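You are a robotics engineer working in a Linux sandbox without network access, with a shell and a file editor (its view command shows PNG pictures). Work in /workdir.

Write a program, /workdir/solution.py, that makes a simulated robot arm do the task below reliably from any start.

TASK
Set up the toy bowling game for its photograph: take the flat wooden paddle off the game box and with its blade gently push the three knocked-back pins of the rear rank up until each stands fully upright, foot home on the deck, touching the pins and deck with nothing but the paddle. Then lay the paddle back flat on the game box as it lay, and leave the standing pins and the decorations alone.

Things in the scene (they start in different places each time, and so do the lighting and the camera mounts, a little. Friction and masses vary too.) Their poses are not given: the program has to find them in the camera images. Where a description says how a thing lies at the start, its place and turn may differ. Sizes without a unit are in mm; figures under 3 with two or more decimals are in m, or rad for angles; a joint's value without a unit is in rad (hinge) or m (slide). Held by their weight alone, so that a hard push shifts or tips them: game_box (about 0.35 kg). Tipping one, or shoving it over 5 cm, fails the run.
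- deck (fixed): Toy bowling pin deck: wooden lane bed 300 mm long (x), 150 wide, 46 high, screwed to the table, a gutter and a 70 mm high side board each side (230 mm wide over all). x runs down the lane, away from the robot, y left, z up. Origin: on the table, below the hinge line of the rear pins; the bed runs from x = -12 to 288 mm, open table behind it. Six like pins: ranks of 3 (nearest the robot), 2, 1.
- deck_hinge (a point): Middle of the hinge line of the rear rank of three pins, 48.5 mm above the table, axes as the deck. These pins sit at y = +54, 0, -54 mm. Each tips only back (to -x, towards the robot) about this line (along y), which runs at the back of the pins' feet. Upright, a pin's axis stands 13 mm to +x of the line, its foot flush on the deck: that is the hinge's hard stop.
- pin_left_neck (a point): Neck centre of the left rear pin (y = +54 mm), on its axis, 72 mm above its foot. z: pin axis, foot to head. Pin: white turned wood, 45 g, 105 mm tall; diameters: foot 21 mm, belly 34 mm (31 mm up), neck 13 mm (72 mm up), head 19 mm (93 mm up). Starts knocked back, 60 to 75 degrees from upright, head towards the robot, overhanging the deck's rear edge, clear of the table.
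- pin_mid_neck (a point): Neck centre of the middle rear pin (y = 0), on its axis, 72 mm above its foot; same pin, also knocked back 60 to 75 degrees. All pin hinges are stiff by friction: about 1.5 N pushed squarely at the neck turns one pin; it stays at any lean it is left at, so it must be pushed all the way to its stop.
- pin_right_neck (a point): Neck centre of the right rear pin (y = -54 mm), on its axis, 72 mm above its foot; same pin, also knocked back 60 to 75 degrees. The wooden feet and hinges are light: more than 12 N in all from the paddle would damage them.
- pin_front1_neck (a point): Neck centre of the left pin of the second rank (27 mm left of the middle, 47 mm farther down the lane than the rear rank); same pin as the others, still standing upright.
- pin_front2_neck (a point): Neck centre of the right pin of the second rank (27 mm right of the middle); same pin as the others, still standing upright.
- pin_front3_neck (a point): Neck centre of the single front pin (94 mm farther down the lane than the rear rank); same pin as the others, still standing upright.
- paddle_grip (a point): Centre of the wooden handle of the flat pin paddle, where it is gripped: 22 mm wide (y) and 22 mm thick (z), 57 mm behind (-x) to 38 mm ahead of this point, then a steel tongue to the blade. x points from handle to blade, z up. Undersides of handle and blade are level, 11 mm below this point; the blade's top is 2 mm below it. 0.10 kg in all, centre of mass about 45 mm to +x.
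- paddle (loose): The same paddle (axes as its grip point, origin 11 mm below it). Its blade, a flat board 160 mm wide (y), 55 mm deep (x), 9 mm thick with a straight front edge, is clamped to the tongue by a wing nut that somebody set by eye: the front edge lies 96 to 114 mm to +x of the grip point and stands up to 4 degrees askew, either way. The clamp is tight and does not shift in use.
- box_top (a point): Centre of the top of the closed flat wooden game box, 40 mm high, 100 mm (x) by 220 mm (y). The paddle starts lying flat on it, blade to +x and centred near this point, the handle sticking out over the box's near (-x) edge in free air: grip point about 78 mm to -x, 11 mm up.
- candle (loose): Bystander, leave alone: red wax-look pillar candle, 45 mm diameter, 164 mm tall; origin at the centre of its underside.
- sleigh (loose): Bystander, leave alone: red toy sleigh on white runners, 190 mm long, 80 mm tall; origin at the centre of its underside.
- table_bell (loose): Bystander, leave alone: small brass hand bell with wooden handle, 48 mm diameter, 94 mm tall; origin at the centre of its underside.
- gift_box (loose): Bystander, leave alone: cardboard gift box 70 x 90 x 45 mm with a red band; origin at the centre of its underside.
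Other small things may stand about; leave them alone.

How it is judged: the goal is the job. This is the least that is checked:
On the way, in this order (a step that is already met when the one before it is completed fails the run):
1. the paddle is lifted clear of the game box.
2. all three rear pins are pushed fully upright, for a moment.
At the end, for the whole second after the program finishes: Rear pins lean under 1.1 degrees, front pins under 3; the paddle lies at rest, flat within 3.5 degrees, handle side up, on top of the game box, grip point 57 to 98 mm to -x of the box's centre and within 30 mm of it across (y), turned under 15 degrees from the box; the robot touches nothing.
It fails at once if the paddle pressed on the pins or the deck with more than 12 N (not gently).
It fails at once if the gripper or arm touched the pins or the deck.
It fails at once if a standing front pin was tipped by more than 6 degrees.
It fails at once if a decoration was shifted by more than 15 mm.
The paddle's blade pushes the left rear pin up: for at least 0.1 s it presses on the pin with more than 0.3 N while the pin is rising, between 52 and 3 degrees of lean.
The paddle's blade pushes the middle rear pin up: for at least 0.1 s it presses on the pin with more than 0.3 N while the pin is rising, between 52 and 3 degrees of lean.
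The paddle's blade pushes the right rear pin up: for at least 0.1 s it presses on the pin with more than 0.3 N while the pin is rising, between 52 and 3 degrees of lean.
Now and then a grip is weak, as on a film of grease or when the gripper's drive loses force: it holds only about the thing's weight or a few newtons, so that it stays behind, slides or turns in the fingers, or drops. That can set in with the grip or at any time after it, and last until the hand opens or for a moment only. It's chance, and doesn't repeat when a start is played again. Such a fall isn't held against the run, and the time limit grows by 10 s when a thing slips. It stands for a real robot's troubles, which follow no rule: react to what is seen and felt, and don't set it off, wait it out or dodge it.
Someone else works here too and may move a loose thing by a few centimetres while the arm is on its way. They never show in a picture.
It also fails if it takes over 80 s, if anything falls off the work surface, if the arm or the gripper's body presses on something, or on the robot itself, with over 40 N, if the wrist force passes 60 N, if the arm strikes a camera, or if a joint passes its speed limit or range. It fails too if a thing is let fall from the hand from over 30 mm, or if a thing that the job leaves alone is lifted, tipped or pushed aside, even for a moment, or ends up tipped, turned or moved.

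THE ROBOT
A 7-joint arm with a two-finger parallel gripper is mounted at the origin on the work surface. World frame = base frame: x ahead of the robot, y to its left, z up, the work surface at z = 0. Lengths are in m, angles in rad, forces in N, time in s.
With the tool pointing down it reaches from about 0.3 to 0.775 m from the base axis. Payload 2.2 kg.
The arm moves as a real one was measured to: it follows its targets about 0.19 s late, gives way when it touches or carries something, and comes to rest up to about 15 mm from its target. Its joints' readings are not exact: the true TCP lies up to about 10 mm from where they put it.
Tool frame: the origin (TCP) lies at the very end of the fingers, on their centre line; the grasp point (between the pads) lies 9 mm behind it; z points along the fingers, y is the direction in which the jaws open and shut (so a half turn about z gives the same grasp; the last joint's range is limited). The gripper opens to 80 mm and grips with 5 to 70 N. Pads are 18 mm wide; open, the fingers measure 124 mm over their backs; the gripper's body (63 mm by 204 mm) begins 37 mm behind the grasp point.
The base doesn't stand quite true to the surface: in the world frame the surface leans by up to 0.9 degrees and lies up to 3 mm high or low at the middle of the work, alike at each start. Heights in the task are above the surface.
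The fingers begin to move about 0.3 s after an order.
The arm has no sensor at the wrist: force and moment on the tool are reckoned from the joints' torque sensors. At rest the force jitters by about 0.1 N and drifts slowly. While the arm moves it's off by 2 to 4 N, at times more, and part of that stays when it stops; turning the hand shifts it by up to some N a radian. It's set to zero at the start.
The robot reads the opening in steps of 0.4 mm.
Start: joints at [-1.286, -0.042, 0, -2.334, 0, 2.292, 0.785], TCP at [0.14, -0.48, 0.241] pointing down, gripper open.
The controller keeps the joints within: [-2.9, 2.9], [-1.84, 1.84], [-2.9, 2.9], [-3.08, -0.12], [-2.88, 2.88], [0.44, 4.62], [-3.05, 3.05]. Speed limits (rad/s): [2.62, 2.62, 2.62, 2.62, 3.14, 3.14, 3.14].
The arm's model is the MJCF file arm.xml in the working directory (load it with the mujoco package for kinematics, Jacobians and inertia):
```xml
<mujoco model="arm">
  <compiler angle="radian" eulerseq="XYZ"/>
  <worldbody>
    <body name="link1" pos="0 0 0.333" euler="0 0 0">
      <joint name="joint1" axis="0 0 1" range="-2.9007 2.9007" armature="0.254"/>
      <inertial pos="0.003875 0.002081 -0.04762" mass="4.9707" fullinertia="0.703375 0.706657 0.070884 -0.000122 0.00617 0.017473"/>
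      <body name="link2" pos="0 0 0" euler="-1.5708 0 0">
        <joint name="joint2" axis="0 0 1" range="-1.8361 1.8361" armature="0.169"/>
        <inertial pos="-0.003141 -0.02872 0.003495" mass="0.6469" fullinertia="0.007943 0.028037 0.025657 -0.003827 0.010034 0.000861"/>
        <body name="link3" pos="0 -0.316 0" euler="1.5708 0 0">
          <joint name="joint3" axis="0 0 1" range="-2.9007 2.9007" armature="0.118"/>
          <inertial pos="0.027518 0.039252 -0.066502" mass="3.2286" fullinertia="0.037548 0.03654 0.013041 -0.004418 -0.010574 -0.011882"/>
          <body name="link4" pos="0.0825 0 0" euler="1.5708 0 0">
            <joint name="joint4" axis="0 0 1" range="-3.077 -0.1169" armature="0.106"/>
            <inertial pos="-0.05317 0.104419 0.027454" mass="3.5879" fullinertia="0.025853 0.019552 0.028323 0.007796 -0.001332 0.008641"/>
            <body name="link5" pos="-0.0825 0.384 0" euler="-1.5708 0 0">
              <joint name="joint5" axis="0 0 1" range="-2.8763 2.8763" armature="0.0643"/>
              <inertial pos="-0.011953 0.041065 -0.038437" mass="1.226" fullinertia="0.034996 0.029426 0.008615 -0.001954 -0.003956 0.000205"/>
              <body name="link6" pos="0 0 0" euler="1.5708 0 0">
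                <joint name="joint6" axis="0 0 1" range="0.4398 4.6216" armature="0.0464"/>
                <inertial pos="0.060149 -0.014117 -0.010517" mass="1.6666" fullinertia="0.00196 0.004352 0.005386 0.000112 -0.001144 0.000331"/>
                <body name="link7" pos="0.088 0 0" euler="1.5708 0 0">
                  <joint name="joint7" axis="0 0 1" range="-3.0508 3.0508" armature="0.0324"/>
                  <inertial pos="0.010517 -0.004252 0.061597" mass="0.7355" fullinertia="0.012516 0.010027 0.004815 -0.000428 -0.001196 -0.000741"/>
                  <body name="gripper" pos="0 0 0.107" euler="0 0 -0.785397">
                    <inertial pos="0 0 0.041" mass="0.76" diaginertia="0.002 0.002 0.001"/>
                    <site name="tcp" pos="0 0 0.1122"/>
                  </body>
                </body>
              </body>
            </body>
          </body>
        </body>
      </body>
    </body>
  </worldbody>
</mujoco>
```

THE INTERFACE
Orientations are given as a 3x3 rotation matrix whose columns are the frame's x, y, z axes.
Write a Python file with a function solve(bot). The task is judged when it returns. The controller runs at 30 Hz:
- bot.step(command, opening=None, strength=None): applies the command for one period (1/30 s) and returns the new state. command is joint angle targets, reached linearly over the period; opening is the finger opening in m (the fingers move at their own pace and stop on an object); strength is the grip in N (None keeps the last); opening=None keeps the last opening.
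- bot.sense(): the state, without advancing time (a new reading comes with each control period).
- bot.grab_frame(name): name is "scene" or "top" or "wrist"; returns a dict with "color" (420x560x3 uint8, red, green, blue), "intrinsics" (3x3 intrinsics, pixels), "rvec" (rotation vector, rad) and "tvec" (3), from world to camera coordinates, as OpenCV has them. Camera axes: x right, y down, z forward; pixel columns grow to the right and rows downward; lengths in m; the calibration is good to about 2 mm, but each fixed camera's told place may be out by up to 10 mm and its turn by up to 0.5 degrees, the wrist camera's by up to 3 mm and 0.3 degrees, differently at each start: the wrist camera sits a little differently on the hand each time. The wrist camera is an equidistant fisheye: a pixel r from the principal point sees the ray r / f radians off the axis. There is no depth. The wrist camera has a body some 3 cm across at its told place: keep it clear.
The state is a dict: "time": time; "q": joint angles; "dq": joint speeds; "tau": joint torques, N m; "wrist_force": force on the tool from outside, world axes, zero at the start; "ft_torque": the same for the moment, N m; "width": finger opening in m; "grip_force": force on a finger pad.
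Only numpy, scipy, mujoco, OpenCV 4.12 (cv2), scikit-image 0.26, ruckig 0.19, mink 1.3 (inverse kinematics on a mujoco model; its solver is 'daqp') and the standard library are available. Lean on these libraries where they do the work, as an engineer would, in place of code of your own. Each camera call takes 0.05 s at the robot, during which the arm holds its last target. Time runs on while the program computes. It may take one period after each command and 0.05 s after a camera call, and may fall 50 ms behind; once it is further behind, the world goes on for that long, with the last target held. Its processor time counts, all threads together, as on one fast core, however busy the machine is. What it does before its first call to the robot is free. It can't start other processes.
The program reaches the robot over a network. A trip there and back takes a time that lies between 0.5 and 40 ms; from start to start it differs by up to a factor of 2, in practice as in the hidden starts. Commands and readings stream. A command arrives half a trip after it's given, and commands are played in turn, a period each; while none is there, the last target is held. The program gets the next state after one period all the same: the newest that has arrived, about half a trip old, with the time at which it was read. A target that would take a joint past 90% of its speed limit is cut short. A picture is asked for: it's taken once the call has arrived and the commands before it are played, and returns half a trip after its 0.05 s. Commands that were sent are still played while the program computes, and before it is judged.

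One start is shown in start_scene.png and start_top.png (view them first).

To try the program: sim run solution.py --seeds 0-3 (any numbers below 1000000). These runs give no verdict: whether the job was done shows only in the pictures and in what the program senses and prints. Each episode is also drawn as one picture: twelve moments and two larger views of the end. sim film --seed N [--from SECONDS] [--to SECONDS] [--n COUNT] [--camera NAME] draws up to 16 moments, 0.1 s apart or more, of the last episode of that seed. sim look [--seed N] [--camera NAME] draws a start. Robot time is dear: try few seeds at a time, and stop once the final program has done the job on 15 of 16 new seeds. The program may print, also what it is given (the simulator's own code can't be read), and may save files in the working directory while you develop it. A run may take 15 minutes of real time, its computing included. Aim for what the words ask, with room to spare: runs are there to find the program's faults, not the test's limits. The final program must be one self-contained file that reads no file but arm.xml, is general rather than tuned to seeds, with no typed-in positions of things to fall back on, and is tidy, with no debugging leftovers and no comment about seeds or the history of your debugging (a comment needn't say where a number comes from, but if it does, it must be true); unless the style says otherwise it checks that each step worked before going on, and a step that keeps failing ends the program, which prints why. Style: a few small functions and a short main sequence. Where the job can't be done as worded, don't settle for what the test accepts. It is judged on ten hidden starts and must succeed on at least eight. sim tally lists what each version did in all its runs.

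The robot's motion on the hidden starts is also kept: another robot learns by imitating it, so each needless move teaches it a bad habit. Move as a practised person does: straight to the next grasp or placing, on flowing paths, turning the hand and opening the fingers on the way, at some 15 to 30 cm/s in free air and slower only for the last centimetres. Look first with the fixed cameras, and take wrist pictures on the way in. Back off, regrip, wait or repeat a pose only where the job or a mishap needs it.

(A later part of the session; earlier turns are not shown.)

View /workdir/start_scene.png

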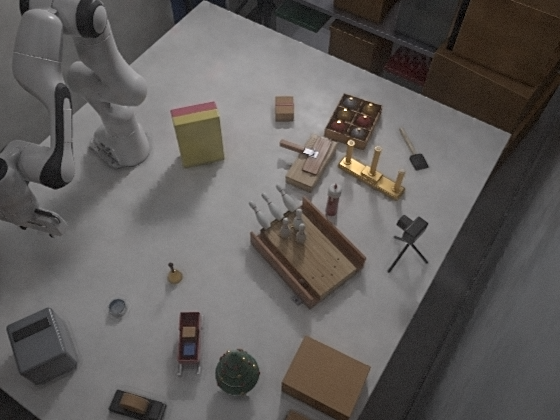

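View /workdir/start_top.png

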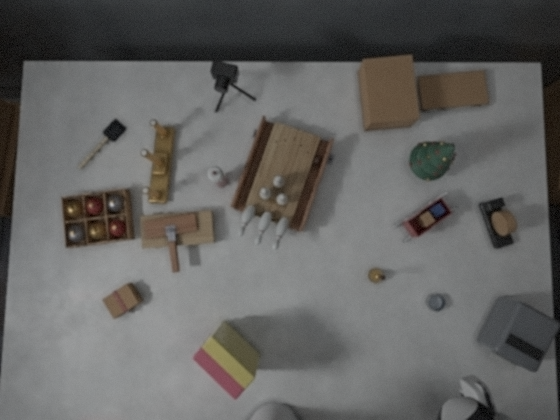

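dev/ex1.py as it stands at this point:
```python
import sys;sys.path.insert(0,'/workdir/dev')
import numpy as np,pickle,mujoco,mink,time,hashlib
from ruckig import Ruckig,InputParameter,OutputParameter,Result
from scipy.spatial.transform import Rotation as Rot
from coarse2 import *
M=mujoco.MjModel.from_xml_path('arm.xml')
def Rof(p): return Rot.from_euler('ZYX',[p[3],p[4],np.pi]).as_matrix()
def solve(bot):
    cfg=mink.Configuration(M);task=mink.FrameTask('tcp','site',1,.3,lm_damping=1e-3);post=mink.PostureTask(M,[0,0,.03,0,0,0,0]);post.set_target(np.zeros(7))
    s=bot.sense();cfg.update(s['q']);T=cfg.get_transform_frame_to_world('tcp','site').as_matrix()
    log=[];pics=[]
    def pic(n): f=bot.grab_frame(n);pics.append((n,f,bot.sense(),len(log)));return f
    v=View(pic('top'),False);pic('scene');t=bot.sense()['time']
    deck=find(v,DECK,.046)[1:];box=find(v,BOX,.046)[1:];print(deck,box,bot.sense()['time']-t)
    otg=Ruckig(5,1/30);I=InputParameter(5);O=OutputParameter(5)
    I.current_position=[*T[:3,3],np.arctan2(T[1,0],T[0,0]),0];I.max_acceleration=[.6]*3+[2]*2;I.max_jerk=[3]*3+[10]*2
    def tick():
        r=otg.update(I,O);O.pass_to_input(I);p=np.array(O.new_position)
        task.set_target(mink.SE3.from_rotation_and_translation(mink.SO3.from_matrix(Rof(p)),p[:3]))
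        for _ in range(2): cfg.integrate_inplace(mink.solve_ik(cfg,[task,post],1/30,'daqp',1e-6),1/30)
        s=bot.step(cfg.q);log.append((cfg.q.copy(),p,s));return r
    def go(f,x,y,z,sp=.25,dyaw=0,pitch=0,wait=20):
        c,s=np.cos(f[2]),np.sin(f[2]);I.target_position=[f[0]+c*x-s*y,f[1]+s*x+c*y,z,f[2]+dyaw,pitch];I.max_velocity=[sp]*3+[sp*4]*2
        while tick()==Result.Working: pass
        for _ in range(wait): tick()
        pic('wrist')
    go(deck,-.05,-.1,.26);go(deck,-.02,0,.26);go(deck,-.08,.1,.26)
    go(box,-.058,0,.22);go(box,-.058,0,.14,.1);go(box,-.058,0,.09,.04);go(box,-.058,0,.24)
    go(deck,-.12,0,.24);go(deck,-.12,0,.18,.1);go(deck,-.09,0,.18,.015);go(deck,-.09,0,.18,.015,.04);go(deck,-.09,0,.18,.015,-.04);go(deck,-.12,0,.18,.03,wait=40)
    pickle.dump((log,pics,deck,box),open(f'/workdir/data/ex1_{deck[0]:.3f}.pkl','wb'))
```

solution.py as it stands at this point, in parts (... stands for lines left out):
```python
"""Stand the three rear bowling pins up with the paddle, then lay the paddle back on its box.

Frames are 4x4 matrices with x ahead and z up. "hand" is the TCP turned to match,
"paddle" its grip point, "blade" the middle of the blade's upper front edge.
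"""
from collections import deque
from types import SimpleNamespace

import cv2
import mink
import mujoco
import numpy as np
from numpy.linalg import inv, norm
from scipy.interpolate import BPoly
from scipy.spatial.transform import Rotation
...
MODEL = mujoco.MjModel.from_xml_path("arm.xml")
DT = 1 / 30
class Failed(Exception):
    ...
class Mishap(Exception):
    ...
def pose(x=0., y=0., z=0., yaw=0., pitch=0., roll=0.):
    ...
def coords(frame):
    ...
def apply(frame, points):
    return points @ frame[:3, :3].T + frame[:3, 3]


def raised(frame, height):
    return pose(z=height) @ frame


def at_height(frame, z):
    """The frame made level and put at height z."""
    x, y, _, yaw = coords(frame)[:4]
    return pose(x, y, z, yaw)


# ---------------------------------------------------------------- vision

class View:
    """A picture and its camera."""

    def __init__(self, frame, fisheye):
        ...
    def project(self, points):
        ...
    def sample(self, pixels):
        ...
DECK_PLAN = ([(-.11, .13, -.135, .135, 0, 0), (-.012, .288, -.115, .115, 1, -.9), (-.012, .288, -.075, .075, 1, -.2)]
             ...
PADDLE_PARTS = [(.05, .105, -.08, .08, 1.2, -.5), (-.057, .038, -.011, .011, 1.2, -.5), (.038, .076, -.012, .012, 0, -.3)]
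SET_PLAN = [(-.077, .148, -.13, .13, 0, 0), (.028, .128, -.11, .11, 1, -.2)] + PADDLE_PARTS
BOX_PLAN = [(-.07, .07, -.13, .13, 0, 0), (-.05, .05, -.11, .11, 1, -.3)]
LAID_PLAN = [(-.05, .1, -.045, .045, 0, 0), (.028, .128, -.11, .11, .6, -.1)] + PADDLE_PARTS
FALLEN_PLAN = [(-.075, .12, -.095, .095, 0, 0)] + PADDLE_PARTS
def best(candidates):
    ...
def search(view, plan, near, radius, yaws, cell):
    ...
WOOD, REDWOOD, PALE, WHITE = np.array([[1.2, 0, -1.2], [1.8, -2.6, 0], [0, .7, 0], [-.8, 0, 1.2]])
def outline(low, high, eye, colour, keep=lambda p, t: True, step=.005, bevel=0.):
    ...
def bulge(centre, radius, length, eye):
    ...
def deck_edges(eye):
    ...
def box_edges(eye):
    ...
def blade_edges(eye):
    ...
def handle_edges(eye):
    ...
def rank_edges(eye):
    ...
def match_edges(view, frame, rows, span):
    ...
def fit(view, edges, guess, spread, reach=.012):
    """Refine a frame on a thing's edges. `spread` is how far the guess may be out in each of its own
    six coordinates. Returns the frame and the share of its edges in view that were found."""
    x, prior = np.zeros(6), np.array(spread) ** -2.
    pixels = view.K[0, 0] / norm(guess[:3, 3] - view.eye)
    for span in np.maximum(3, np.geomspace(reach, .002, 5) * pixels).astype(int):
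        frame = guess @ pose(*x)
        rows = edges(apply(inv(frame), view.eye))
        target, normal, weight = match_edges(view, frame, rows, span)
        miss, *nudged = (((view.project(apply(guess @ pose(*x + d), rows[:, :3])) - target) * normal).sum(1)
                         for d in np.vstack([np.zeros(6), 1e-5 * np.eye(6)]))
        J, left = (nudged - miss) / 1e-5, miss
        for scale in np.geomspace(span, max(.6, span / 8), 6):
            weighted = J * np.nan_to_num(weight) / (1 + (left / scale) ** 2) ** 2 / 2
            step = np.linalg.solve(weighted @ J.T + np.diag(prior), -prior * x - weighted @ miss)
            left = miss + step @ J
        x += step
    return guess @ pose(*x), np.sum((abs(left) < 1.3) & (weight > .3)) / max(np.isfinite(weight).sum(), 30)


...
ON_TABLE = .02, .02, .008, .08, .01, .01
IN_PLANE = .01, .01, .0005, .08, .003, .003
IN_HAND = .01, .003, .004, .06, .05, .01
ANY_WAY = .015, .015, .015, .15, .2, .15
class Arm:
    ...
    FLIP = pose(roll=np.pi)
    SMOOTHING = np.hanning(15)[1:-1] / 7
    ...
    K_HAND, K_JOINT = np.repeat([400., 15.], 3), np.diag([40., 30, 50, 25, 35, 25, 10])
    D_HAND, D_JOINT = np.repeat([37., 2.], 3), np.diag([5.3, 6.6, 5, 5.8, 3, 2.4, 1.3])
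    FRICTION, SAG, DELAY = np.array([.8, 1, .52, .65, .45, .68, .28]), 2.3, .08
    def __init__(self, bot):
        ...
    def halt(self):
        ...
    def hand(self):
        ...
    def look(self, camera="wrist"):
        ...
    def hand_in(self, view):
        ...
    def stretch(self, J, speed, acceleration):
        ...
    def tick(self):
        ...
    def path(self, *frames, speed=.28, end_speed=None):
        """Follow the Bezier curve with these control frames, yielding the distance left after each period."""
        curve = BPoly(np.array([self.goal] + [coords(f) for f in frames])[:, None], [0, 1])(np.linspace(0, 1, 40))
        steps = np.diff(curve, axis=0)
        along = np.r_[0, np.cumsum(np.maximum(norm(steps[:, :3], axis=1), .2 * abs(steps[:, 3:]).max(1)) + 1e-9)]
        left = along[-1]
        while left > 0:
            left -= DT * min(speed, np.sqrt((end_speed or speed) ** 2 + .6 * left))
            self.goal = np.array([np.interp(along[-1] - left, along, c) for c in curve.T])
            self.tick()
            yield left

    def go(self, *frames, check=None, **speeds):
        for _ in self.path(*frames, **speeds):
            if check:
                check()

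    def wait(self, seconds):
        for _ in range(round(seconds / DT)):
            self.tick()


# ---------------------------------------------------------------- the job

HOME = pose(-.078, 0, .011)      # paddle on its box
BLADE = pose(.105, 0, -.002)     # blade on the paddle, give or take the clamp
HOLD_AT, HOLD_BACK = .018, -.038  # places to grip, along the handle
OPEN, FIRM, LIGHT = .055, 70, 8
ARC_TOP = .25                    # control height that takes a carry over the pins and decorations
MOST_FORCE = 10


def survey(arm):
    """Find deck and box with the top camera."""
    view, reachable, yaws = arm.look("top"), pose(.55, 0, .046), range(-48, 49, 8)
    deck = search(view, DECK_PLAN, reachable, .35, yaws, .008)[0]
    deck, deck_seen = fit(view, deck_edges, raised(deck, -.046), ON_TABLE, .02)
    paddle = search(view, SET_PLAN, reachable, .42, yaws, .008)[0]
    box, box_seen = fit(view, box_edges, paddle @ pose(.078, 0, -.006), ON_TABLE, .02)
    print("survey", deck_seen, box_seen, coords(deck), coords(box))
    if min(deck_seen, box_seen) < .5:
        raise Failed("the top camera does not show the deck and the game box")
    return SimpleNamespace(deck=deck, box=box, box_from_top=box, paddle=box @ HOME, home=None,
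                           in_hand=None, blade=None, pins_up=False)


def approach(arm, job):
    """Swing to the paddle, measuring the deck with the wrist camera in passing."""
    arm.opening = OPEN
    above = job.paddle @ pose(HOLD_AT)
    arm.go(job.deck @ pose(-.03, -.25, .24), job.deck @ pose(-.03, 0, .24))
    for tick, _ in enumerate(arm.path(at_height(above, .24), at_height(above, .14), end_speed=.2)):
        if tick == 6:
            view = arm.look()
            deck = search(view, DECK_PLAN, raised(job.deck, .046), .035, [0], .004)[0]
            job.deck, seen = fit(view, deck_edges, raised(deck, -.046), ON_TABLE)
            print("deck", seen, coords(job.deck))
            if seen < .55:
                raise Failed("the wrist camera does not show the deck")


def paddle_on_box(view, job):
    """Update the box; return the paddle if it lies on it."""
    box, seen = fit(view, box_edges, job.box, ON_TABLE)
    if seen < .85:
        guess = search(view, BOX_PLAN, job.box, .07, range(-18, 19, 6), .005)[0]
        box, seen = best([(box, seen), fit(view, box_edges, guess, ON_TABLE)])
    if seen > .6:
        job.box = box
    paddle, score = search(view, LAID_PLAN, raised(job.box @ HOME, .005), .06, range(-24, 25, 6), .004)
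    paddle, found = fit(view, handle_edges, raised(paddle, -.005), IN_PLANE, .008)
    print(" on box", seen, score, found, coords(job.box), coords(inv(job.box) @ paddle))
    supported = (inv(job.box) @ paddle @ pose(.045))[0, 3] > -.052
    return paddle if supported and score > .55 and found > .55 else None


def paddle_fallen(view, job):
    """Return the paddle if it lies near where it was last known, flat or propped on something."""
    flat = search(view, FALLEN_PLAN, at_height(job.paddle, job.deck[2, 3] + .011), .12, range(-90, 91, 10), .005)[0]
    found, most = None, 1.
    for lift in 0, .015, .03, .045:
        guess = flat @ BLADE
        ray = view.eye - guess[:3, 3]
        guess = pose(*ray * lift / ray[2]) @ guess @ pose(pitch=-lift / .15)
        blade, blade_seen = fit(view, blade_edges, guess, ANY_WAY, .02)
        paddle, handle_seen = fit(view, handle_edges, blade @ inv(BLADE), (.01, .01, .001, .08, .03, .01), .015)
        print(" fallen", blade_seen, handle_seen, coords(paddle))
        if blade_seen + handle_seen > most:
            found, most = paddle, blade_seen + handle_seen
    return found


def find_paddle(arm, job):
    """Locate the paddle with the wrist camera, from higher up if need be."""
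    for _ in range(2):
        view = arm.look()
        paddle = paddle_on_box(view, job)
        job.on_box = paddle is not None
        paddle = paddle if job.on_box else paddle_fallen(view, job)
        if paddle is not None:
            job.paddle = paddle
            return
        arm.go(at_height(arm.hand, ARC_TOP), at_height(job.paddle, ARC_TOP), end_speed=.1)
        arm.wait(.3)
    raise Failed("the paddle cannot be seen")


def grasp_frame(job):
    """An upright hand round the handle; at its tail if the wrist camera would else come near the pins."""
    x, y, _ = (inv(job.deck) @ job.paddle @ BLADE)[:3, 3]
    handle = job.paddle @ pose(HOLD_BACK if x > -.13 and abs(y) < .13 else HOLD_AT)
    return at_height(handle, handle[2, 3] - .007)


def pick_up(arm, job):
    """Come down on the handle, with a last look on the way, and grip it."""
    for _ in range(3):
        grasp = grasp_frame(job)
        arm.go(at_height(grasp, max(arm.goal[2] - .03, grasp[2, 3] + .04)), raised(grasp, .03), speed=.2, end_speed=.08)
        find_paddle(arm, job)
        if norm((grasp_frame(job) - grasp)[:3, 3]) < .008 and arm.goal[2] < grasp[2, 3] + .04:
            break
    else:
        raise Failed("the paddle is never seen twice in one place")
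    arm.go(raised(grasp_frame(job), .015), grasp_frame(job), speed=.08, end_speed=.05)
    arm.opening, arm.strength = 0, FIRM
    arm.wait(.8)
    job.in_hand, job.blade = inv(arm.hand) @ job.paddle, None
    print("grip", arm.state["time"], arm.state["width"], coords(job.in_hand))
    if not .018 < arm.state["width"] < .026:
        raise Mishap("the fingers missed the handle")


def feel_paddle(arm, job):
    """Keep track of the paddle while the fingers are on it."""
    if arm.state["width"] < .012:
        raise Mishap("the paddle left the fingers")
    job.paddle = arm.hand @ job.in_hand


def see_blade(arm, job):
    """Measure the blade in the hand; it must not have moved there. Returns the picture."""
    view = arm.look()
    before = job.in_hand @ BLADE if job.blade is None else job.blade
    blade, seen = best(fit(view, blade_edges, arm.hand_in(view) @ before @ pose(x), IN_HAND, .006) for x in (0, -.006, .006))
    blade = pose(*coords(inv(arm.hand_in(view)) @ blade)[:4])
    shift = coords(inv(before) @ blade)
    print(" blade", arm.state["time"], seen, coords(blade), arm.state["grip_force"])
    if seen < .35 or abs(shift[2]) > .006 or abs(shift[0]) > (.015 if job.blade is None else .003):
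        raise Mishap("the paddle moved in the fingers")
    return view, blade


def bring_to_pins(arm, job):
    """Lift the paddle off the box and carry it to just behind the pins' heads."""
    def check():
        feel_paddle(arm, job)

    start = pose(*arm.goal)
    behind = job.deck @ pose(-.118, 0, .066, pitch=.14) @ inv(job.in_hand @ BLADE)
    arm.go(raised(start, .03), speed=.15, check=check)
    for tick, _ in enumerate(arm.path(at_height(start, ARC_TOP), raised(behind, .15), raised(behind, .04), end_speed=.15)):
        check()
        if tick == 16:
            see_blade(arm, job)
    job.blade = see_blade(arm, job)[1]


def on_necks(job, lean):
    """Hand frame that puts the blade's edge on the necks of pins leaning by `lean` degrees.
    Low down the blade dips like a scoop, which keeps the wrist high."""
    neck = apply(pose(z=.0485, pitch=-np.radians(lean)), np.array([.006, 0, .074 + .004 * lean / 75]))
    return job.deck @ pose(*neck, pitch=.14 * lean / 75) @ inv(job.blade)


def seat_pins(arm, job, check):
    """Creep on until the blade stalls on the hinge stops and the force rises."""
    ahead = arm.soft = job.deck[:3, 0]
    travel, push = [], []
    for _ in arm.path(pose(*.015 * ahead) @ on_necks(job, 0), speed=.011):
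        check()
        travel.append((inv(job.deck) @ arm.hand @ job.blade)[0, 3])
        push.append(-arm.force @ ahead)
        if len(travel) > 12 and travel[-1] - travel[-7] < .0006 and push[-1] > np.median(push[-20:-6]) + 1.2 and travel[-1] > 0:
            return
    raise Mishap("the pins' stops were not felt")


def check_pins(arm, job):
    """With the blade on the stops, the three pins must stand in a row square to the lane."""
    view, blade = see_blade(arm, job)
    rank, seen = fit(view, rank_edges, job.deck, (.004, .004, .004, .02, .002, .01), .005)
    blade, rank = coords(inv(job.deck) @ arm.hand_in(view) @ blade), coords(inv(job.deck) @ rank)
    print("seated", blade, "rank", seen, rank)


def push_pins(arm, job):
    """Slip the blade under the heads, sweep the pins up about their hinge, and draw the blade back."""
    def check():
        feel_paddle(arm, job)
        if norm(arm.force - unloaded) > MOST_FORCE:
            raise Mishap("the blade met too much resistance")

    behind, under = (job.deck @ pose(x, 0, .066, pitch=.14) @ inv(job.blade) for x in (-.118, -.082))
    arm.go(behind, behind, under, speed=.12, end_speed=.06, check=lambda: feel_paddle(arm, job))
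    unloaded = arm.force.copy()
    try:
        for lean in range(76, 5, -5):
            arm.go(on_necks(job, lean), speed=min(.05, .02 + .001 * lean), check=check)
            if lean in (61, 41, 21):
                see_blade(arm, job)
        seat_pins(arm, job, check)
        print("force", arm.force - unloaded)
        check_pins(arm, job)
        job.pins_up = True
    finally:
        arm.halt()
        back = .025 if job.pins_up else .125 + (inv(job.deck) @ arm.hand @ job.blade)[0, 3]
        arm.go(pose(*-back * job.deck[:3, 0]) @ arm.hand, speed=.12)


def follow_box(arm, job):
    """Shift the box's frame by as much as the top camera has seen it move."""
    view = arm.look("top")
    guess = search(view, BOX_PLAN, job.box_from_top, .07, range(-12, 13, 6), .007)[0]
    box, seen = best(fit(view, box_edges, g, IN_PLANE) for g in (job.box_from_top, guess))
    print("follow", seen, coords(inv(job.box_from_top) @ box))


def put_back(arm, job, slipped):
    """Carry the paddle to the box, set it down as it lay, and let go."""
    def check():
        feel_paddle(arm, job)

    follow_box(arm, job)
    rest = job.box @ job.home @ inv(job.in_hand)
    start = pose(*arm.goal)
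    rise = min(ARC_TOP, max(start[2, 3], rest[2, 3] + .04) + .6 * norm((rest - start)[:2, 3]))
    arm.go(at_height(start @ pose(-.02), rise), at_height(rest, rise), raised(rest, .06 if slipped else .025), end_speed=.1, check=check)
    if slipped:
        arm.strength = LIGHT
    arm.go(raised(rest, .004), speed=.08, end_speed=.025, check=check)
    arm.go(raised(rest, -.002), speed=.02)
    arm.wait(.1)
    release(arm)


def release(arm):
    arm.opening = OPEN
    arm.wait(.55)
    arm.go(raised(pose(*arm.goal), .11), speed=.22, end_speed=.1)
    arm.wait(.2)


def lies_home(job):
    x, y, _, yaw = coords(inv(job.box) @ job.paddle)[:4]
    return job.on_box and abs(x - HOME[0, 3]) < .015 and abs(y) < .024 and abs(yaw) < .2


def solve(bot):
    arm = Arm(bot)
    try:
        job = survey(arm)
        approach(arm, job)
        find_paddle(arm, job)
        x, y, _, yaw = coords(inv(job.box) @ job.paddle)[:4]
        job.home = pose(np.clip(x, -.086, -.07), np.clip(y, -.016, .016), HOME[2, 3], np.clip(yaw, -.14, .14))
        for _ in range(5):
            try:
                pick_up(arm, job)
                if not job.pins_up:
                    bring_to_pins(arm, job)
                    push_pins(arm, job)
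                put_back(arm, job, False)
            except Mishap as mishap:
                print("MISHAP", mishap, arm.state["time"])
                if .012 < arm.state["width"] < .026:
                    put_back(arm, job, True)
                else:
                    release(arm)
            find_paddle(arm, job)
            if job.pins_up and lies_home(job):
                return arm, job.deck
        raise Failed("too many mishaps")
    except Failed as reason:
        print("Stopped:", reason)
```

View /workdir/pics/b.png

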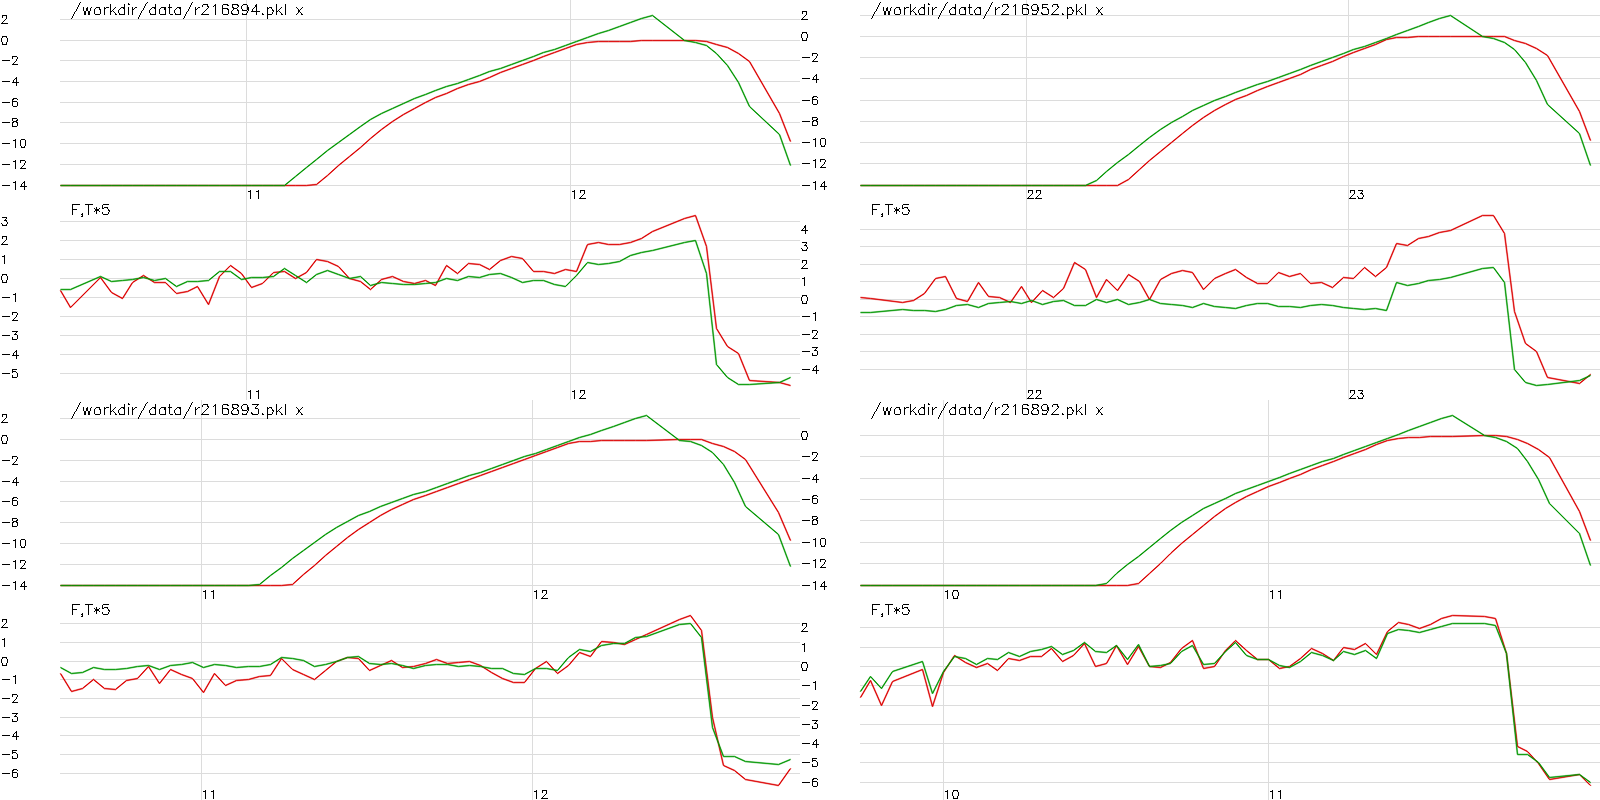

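```bash
cd /workdir; python - <<'E'
s=open('solution.py').read()
s=s[:s.index('# ---------------------------------------------------------------- the job')]
def rep(a,b):
    global s
    assert s.count(a)==1,a
    s=s.replace(a,b)
rep("from types import SimpleNamespace\n","from dataclasses import dataclass\n")
rep('''def at_height(frame, z):
    """The frame made level and put at height z."""
    x, y, _, yaw = coords(frame)[:4]
    return pose(x, y, z, yaw)
''','''def at_height(frame, z):
    return raised(frame, z - frame[2, 3])


def level(frame):
    return pose(*coords(frame)[:4])
''')
rep('''    return guess @ pose(*x), np.sum((abs(left) < 1.3) & (weight > .3)) / max(np.isfinite(weight).sum(), 30)
''','''    found = (abs(left) < max(1.3, .0008 * pixels)) & (weight > .3)
    return guess @ pose(*x), found.sum() / max(np.isfinite(weight).sum(), 30)
''')
rep('''    def go(self, *frames, check=None, **speeds):
        for _ in self.path(*frames, **speeds):
            if check:
                check()
''','''    def go(self, *frames, watch=None, glance=None, after=0., **speeds):
        """Follow a path, calling `watch` each period and `glance` once, `after` seconds on."""
        for ticks, _ in enumerate(self.path(*frames, **speeds)):
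            if watch:
                watch()
            if glance and ticks == round(after / DT):
                glance()
''')
rep("yielding the distance left after each period","yielding after each period")
rep("yield left","yield")
s+='''# ---------------------------------------------------------------- the job

HOME = pose(-.078, 0, .011)        # the paddle on its box
BLADE = pose(.105, 0, -.002)       # the blade on the paddle, give or take the clamp
NEAR_BLADE, AT_TAIL = .018, -.038  # places to grip along the handle
OPEN, FIRM, LIGHT = .055, 70, 8    # finger opening and grips
HIGH = .25                         # control height that takes a carry over pins and decorations
SCOOP = .14                        # dip of the blade under the pins, which keeps the wrist high
MOST_FORCE = 10
ATTEMPTS = 5


@dataclass
class Job:
    """What is known so far. Frames are in the world unless said otherwise."""
    deck: np.ndarray
    box: np.ndarray
    paddle: np.ndarray
    top_to_wrist: np.ndarray = None  # corrects what the top camera reports
    home: np.ndarray = None          # the paddle as it lay, on the box
    held: np.ndarray = None          # the paddle, in the hand
    blade: np.ndarray = None         # the blade, in the hand
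    on_box: bool = True
    slipped: bool = False
    pins_up: bool = False


def survey(arm):
    """Find deck and box with the top camera."""
    view, reachable, yaws = arm.look("top"), pose(.55, 0, .046), range(-48, 49, 8)
    deck = search(view, DECK_PLAN, reachable, .35, yaws, .008)[0]
    deck, deck_seen = fit(view, deck_edges, raised(deck, -.046), ON_TABLE, .02)
    paddle = search(view, SET_PLAN, reachable, .42, yaws, .008)[0]
    box, box_seen = fit(view, box_edges, paddle @ pose(.078, 0, -.006), ON_TABLE, .02)
    if min(deck_seen, box_seen) < .5:
        raise Failed("the top camera does not show both deck and game box")
    return Job(deck, box, box @ HOME)


def approach(arm, job):
    """Swing to the paddle, measuring the deck with the wrist camera in passing."""
    def measure_deck():
        view = arm.look()
        deck = search(view, DECK_PLAN, raised(job.deck, .046), .035, [0], .004)[0]
        deck, seen = fit(view, deck_edges, raised(deck, -.046), ON_TABLE)
        if seen < .55:
            raise Failed("the wrist camera does not show the deck")
        job.deck, job.top_to_wrist = deck, level(deck) @ inv(level(job.deck))

    arm.opening = OPEN
    arm.go(job.deck @ pose(-.03, -.25, .24), job.deck @ pose(-.03, 0, .24))
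    arm.go(at_height(grasp_frame(job), .24), at_height(grasp_frame(job), .14), end_speed=.2,
           glance=measure_deck, after=.2)
    find_paddle(arm, job)
    x, y, _, yaw = coords(inv(job.box) @ job.paddle)[:4] if job.on_box else coords(HOME)[:4]
    job.home = pose(np.clip(x, -.085, -.07), np.clip(y, -.016, .016), HOME[2, 3], np.clip(yaw, -.14, .14))


def paddle_on_box(view, job):
    """The paddle, if it lies on the box, whose frame is then brought up to date as well."""
    box, box_seen = fit(view, box_edges, job.box, ON_TABLE)
    if box_seen < .85:
        guess = search(view, BOX_PLAN, job.box, .07, range(-18, 19, 6), .005)[0]
        box, box_seen = best([(box, box_seen), fit(view, box_edges, guess, ON_TABLE)])
    paddle, score = search(view, LAID_PLAN, raised(box @ HOME, .005), .072, range(-36, 37, 6), .004)
    paddle, handle_seen = fit(view, handle_edges, raised(paddle, -.005), IN_PLANE, .008)
    balanced = (inv(box) @ paddle @ pose(.045))[0, 3] > -.052
    if balanced and min(box_seen, score, handle_seen) > .55:
        job.box = box
        return paddle


def paddle_fallen(view, job):
    """The paddle, if it lies near where it was last known, flat or propped on something."""
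    near, candidates = at_height(level(job.paddle), job.deck[2, 3] + .011), []
    for plan in FALLEN_PLAN, LAID_PLAN:
        flat = search(view, plan, near, .12, range(-90, 91, 10), .005)[0] @ BLADE
        ray = (view.eye - flat[:3, 3]) / (view.eye - flat[:3, 3])[2]
        for height, pitch in (0, 0), (.04, 0), (.025, -.15), (.045, -.3), (.07, -.45):
            guess = pose(*height * ray) @ flat @ pose(pitch=pitch)
            blade, blade_seen = fit(view, blade_edges, guess, ANY_WAY, .02)
            paddle, handle_seen = fit(view, handle_edges, blade @ inv(BLADE), ON_BLADE, .015)
            candidates.append((paddle, blade_seen * handle_seen))
    paddle, score = best(candidates)
    return paddle if score > .35 else None


def find_paddle(arm, job):
    """Locate the paddle with the wrist camera, from higher up if need be."""
    for last_try in False, True:
        view = arm.look()
        paddle = paddle_on_box(view, job)
        job.on_box = paddle is not None
        paddle = paddle if job.on_box else paddle_fallen(view, job)
        if paddle is not None:
            job.paddle = paddle
            return
        if not last_try:
            arm.go(at_height(arm.hand, HIGH), at_height(level(job.paddle), HIGH), end_speed=.1)
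            arm.wait(.3)
    raise Failed("the paddle cannot be seen")


def grasp_frame(job):
    """The hand round the handle. Off the box it leans forward, to keep the wrist clear of the table's
    clutter, and close to the pins it takes the tail, to keep the wrist camera clear of them."""
    if job.on_box:
        return job.paddle @ pose(NEAR_BLADE, 0, -.007)
    x, y, _ = (inv(job.deck) @ job.paddle @ BLADE)[:3, 3]
    handle = job.paddle @ pose(AT_TAIL if x > -.16 and abs(y) < .15 else NEAR_BLADE)
    return raised(level(handle), -.007) @ pose(pitch=np.clip(coords(handle)[4] + .2, 0, .35))


def pick_up(arm, job):
    """Come down on the handle, with a last look on the way, and grip it."""
    for _ in range(3):
        grasp = grasp_frame(job)
        arm.go(at_height(grasp, max(arm.goal[2] - .03, grasp[2, 3] + .04)), raised(grasp, .03), speed=.2, end_speed=.08)
        find_paddle(arm, job)
        if norm((grasp_frame(job) - raised(pose(*arm.goal), -.03))[:3, 3]) < .008:
            break
    else:
        raise Failed("the paddle is never seen twice in one place")
    arm.go(raised(grasp_frame(job), .015), grasp_frame(job), speed=.08, end_speed=.05)
    arm.opening, arm.strength = 0, FIRM
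    arm.wait(.75)
    job.held, job.blade, job.slipped = inv(arm.hand) @ job.paddle, None, False
    if not holding(arm):
        raise Mishap("the fingers missed the handle")


def holding(arm):
    return .012 < arm.state["width"] < .027


def feel_paddle(arm, job):
    """Keep track of the paddle for as long as the fingers are on it."""
    if not holding(arm):
        raise Mishap("the paddle left the fingers")
    job.paddle = arm.hand @ job.held


def see_blade(arm, job):
    """Measure the blade in the hand, where it must not have moved. Returns it and the picture."""
    view = arm.look()
    hand = arm.hand_in(view)
    before, play = (job.held @ BLADE, .015) if job.blade is None else (job.blade, .004)
    blade, seen = best(fit(view, blade_edges, hand @ before @ pose(x), IN_HAND, .006) for x in (0, -.006, .006))
    blade = level(inv(hand) @ blade)
    slid, _, sank = (blade - before)[:3, 3]
    if seen < .45 or abs(slid) > play or abs(sank) > .007:
        raise Mishap("the paddle moved in the fingers")
    return blade, view


def scooping(job, x):
    """Hand frame with the blade's edge lower than any pin's head, at x on the deck."""
    return job.deck @ pose(x, 0, .066, pitch=SCOOP) @ inv(job.held @ BLADE if job.blade is None else job.blade)


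def on_necks(job, lean):
    """Hand frame with the blade's edge on the necks of pins that lean by `lean` degrees."""
    neck = apply(pose(z=.0485, pitch=-np.radians(lean)), np.array([.006, 0, .074 + .004 * lean / 75]))
    return job.deck @ pose(*neck, pitch=SCOOP * lean / 75) @ inv(job.blade)


def bring_to_pins(arm, job):
    """Carry the paddle down behind the pins' heads, measuring how its blade is set, and slip it under them."""
    watch, start = partial(feel_paddle, arm, job), pose(*arm.goal)
    arm.go(raised(start, .03), speed=.15, watch=watch)
    arm.go(at_height(start, HIGH), raised(scooping(job, -.118), .15), raised(scooping(job, -.118), .04),
           end_speed=.15, watch=watch, glance=partial(see_blade, arm, job), after=.5)
    job.blade = see_blade(arm, job)[0]
    arm.go(scooping(job, -.118), scooping(job, -.118), scooping(job, -.082), speed=.12, end_speed=.06, watch=watch)


def seat_pins(arm, job, watch):
    """Creep on, yielding along the lane, until the blade stalls on the hinges' stops and the force rises."""
    ahead = arm.soft = job.deck[:3, 0]
    travel, push = [], []
    for _ in arm.path(pose(*.015 * ahead) @ on_necks(job, 0), speed=.011):
        watch()
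        travel.append((inv(job.deck) @ arm.hand @ job.blade)[0, 3])
        push.append(-arm.force @ ahead)
        if len(travel) > 12 and travel[-1] > 0 and travel[-1] - travel[-8] < .0006:
            if push[-1] > np.median(push[-24:-7]) + 1 or travel[-1] - travel[-13] < .0006:
                return
    raise Mishap("the pins' stops were not felt")


def check_pins(arm, job):
    """With the blade on the stops, the three pins must stand in their places, square to the lane."""
    view = see_blade(arm, job)[1]
    rank, seen = fit(view, rank_edges, job.deck, (.004, .004, .004, .02, .002, .01), .005)
    x, _, _, yaw = coords(inv(job.deck) @ rank)[:4]
    if seen < .25 or abs(x) > .004 or abs(yaw) > .012:
        raise Mishap("the pins do not all look upright")
    print(f"Pins on their stops: row {x * 1e3:+.1f} mm from its place, {np.degrees(yaw):+.2f} deg askew")


def push_pins(arm, job):
    """Sweep the pins up about their hinge line and seat them."""
    def watch():
        feel_paddle(arm, job)
        if norm(arm.force - unloaded) > MOST_FORCE:
            raise Mishap("the blade met too much resistance")

    unloaded = arm.force.copy()
    try:
        for lean in range(76, 5, -5):
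            arm.go(on_necks(job, lean), speed=min(.05, .02 + .001 * lean), watch=watch)
            if lean in (56, 41, 21):
                see_blade(arm, job)
        seat_pins(arm, job, watch)
        check_pins(arm, job)
        job.pins_up = True
    finally:
        arm.halt()


def draw_back(arm, job):
    """Take the blade back from the pins, and out from under any that still lean."""
    x, y, z = (inv(job.deck) @ pose(*arm.goal) @ job.held @ BLADE)[:3, 3]
    back = x + (.02 if job.pins_up else .125)
    if back > 0 and abs(y) < .15 and z < .16:
        arm.go(pose(*job.deck[:3, :3] @ [-back, 0, max(0, .055 - z)]) @ pose(*arm.goal), speed=.12,
               watch=partial(feel_paddle, arm, job))


def follow_box(arm, job):
    """See with the top camera whether the box has been moved meanwhile."""
    view, expected = arm.look("top"), inv(job.top_to_wrist) @ job.box
    guess = search(view, BOX_PLAN, expected, .07, range(-12, 13, 6), .007)[0]
    box, seen = best(fit(view, box_edges, g, ON_TABLE) for g in (expected, guess))
    if seen > .75 and norm((box - expected)[:2, 3]) > .015:
        job.box = at_height(job.top_to_wrist @ box, job.box[2, 3])


def put_back(arm, job):
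    """Carry the paddle to the box and set it down as it lay. One that has slipped is
    held lightly at the end, so that the box turns it flat."""
    watch = partial(feel_paddle, arm, job)
    draw_back(arm, job)
    follow_box(arm, job)
    start, rest = pose(*arm.goal), job.box @ job.home @ inv(job.held)
    top = min(HIGH, max(start[2, 3], rest[2, 3] + .06) + .6 * norm((rest - start)[:2, 3]))
    arm.go(at_height(start @ pose(-.02), top), at_height(rest, top), raised(rest, .06), end_speed=.18, watch=watch)
    if job.blade is not None and not job.slipped:
        try:
            see_blade(arm, job)
        except Mishap as mishap:
            note(arm, job, mishap)
    if job.slipped:
        arm.strength, rest = LIGHT, pose(*.006 * job.box[:3, 0]) @ rest
    arm.go(raised(rest, .004), speed=.07 if job.slipped else .15, end_speed=.025, watch=watch)
    arm.go(raised(rest, -.002), speed=.02)
    arm.wait(.1)


def let_go(arm, job):
    """Open the hand and rise to where the wrist camera shows the paddle."""
    height, arm.opening = job.box[2, 3] + (.12 if holding(arm) else .17), OPEN
    arm.wait(.55)
    arm.go(at_height(pose(*arm.goal), height), at_height(level(job.paddle) @ pose(NEAR_BLADE), height),
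           speed=.22, end_speed=.1)
    arm.wait(.2)


def note(arm, job, mishap):
    print(f"At {arm.state['time']:.1f} s {mishap}")
    job.slipped = True


def handle_paddle(arm, job):
    """One round from grip to release. A paddle picked up off the box is only put back, for a proper grip."""
    try:
        pick_up(arm, job)
        if job.on_box and not job.pins_up:
            bring_to_pins(arm, job)
            push_pins(arm, job)
    except Mishap as mishap:
        note(arm, job, mishap)
    try:
        if holding(arm):
            put_back(arm, job)
    except Mishap as mishap:
        note(arm, job, mishap)
    let_go(arm, job)


def solve(bot):
    arm = Arm(bot)
    try:
        job = survey(arm)
        approach(arm, job)
        for _ in range(ATTEMPTS):
            handle_paddle(arm, job)
            find_paddle(arm, job)
            x, y, _, yaw = coords(inv(job.box @ HOME) @ job.paddle)[:4]
            if job.pins_up and job.on_box and abs(x) < .014 and abs(y) < .023 and abs(yaw) < .2:
                print(f"Done: paddle {x * 1e3:+.0f}, {y * 1e3:+.0f} mm and {np.degrees(yaw):+.1f} deg from centred on its box")
                return
        raise Failed(f"the job is still not done after {ATTEMPTS} attempts")
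    except Failed as reason:
        print("Stopped:", reason)
'''
rep("from dataclasses import dataclass\n","from dataclasses import dataclass\nfrom functools import partial\n")
rep("ANY_WAY =","ON_BLADE = .01, .01, .001, .08, .03, .01\nANY_WAY =")
open('solution.py','w').write(s)
E
cat > dev/rec.py <<'E'
import sys,pickle,time,traceback
sys.path.insert(0,'/workdir');sys.dont_write_bytecode=True
import numpy as np, solution as S
np.set_printoptions(precision=4,suppress=True,linewidth=170)
G={};FAULT=[None]
class Rec:
    def __init__(s,b): s.b=b;s.log=[];s.pics=[]
    def fix(s,r):
        if r['time']<G.get('spoof',0): r=dict(r,width=.0215)
        return r
    def sense(s): return s.fix(s.b.sense())
    def step(s,q,o=None,st=None):
        if FAULT[0]: o,st=FAULT[0](s.b.sense()['time'],o,st)
        r=s.b.step(q,o,st);s.log.append((np.array(q),G['arm'].SMOOTHING@G['arm'].goals,r));return s.fix(r)
    def grab_frame(s,n):
        f=s.b.grab_frame(n);s.pics.append((n,f,s.b.sense(),len(s.log)));return f
def wrap(name):
    f=getattr(S,name)
    def g(arm,*a):
        G['arm']=arm;G.setdefault(name,arm.state['time']);r=f(arm,*a)
        if name=='survey': G['job']=r
        if name=='find_paddle': j=a[0];print('  found',round(arm.state['time'],1),j.on_box,S.coords(j.paddle),S.coords(S.inv(j.box)@j.paddle)[[0,1,3]])
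        return r
    setattr(S,name,g)
for n in('survey','find_paddle','bring_to_pins','push_pins','put_back','seat_pins'): wrap(n)
def solve(bot,inspect=True):
    r=Rec(bot);deck=None
    try:
        S.solve(r);print('end',r.sense()['time']);arm=G['arm']
        if inspect:
            deck=G['job'].deck
            arm.go(S.pose(*arm.goal[:2],.25,arm.goal[3]),deck@S.pose(-.115,-.024,.215,pitch=-.45),end_speed=.1);arm.wait(.4);arm.look()
    except Exception: print(traceback.format_exc())
    fn=f'/workdir/data/r{int(time.time()*10)%10000000}.pkl';pickle.dump((r.log,r.pics,deck,vars(G['job'])),open(fn,'wb'));print(fn)
def drop(phase,dt):
    def f(t,o,st):
        t0=G.get(phase,1e9)+dt
        if t0<t<t0+.45: G['spoof']=t0+.85;return .03,st
        return o,st
    FAULT[0]=f
def weak(phase,dt):
    def f(t,o,st):
        if t>G.get(phase,1e9)+dt and not G.get('over'):
            if o>0: G['over']=1
            return o,5
        return o,st
    FAULT[0]=f
E
mk(){ printf "import sys;sys.path.insert(0,'/workdir/dev')\nimport rec\nrec.$2\ndef solve(bot): rec.solve(bot)\n" > dev/$1.py; }
mk fA "drop('bring_to_pins',.9)"; mk fB "drop('push_pins',.8)"; mk fC "drop('bring_to_pins',.25)"; mk fD "weak('push_pins',0)"; mk fE "drop('put_back',.9)"
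(sim run dev/fA.py --seeds 5 >/tmp/oA &  sim run dev/fB.py --seeds 6 >/tmp/oB & sim run dev/fD.py --seeds 7 >/tmp/oD; wait); cat /tmp/oA /tmp/oB /tmp/oD
```

```text
seed 5: ran (30.84 s, 1.36 s of it while the program computed)
  peaks (forces smoothed over 0.04 s; joint_speed as a share of its limit): {'wrist_N': 10.95, 'joint_speed': 0.37}
  printed:
      found 4.2 True [ 0.4774  0.2046  0.0557 -0.1196  0.0022 -0.0023] [-0.0826  0.0131 -0.041 ]
      found 4.7 True [ 0.4768  0.2055  0.0556 -0.1104  0.0023 -0.006 ] [-0.0825  0.0124 -0.0348]
    At 7.5 s the paddle moved in the fingers
    At 7.8 s the paddle left the fingers
      found 9.0 False [ 0.424   0.0147  0.0203 -0.4588 -0.0384 -0.0505] [-0.1206 -0.1816 -0.3834]
      found 10.6 False [ 0.422   0.0161  0.0165 -0.4647 -0.0402 -0.0257] [-0.1228 -0.1803 -0.3894]
      found 16.1 True [ 0.4785  0.2038  0.0559 -0.115   0.0025 -0.005 ] [-0.0811  0.0115 -0.038 ]
      found 16.8 True [ 0.4781  0.2041  0.0558 -0.1117  0.0032 -0.0069] [-0.0812  0.011  -0.0358]
    Pins on their stops: row -1.1 mm from its place, +0.49 deg askew
      found 27.8 True [ 0.4775  0.2049  0.0561 -0.1126  0.004  -0.006 ] [-0.0823  0.0123 -0.0355]
    Done: paddle -4, +12 mm and -2.0 deg from centred on its box
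    end 27.8333
    /workdir/data/r2172784.pkl
seed 5 drawn, picture: /workdir/pics/film_16_5.png
1 run
seed 6: ran (34.78 s, 1.5 s of it while the program computed)
  peaks (forces smoothed over 0.04 s; joint_speed as a share of its limit): {'wrist_N': 5.97, 'joint_speed': 0.4}
  printed:
      found 4.0 True [ 0.5768  0.2588  0.0582  0.2798 -0.002  -0.0023] [-0.0827 -0.0055 -0.0656]
      found 4.5 True [ 0.5767  0.2597  0.0584  0.2855 -0.001  -0.0085] [-0.0825 -0.0063 -0.0605]
    At 9.4 s the paddle moved in the fingers
    At 9.8 s the paddle left the fingers
      found 11.2 False [ 0.4767  0.0561  0.0231 -0.1845 -0.3558 -0.03  ] [-0.2457 -0.1636 -0.533 ]
      found 12.7 False [ 0.4702  0.0594  0.0178 -0.2093 -0.0004  0.0184] [-0.2507 -0.1583 -0.5553]
      found 13.5 False [ 0.4705  0.0595  0.0186 -0.2085 -0.011   0.0267] [-0.2504 -0.1583 -0.5546]
      found 19.7 True [ 0.5771  0.2591  0.0585  0.2858 -0.0008 -0.0097] [-0.0824 -0.0064 -0.0591]
      found 20.4 True [ 0.5773  0.2599  0.0585  0.2842  0.0004 -0.0119] [-0.082  -0.0066 -0.0618]
    Pins on their stops: row -1.2 mm from its place, +0.30 deg askew
      found 31.8 True [ 0.5766  0.2584  0.0588  0.3008  0.0018 -0.0114] [-0.0832 -0.0071 -0.0439]
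    Done: paddle -5, -7 mm and -2.5 deg from centred on its box
    end 31.8167
    /workdir/data/r2172851.pkl
seed 6 drawn, picture: /workdir/pics/film_17_6.png
1 run
seed 7: ran (14.29 s, 1.35 s of it while the program computed)
  peaks (forces smoothed over 0.04 s; joint_speed as a share of its limit): {'wrist_N': 2.3, 'joint_speed': 0.34}
  printed:
      found 4.1 True [ 0.5086  0.2608  0.0569  0.3235  0.001  -0.0037] [-0.0761  0.0005 -0.0309]
      found 6.2 True [ 0.5097  0.2602  0.0578  0.3322  0.001  -0.0041] [-0.0755 -0.0001 -0.0209]
      found 8.8 True [ 0.5096  0.2602  0.0578  0.3289  0.0012 -0.0044] [-0.0756 -0.     -0.024 ]
      found 11.3 True [ 0.5096  0.2602  0.0579  0.3302  0.0011 -0.0048] [-0.0756 -0.0001 -0.0228]
    Stopped: the paddle is never seen twice in one place
    end 11.4167
    /workdir/data/r2172377.pkl
seed 7 drawn, picture: /workdir/pics/film_18_7.png
1 run
```

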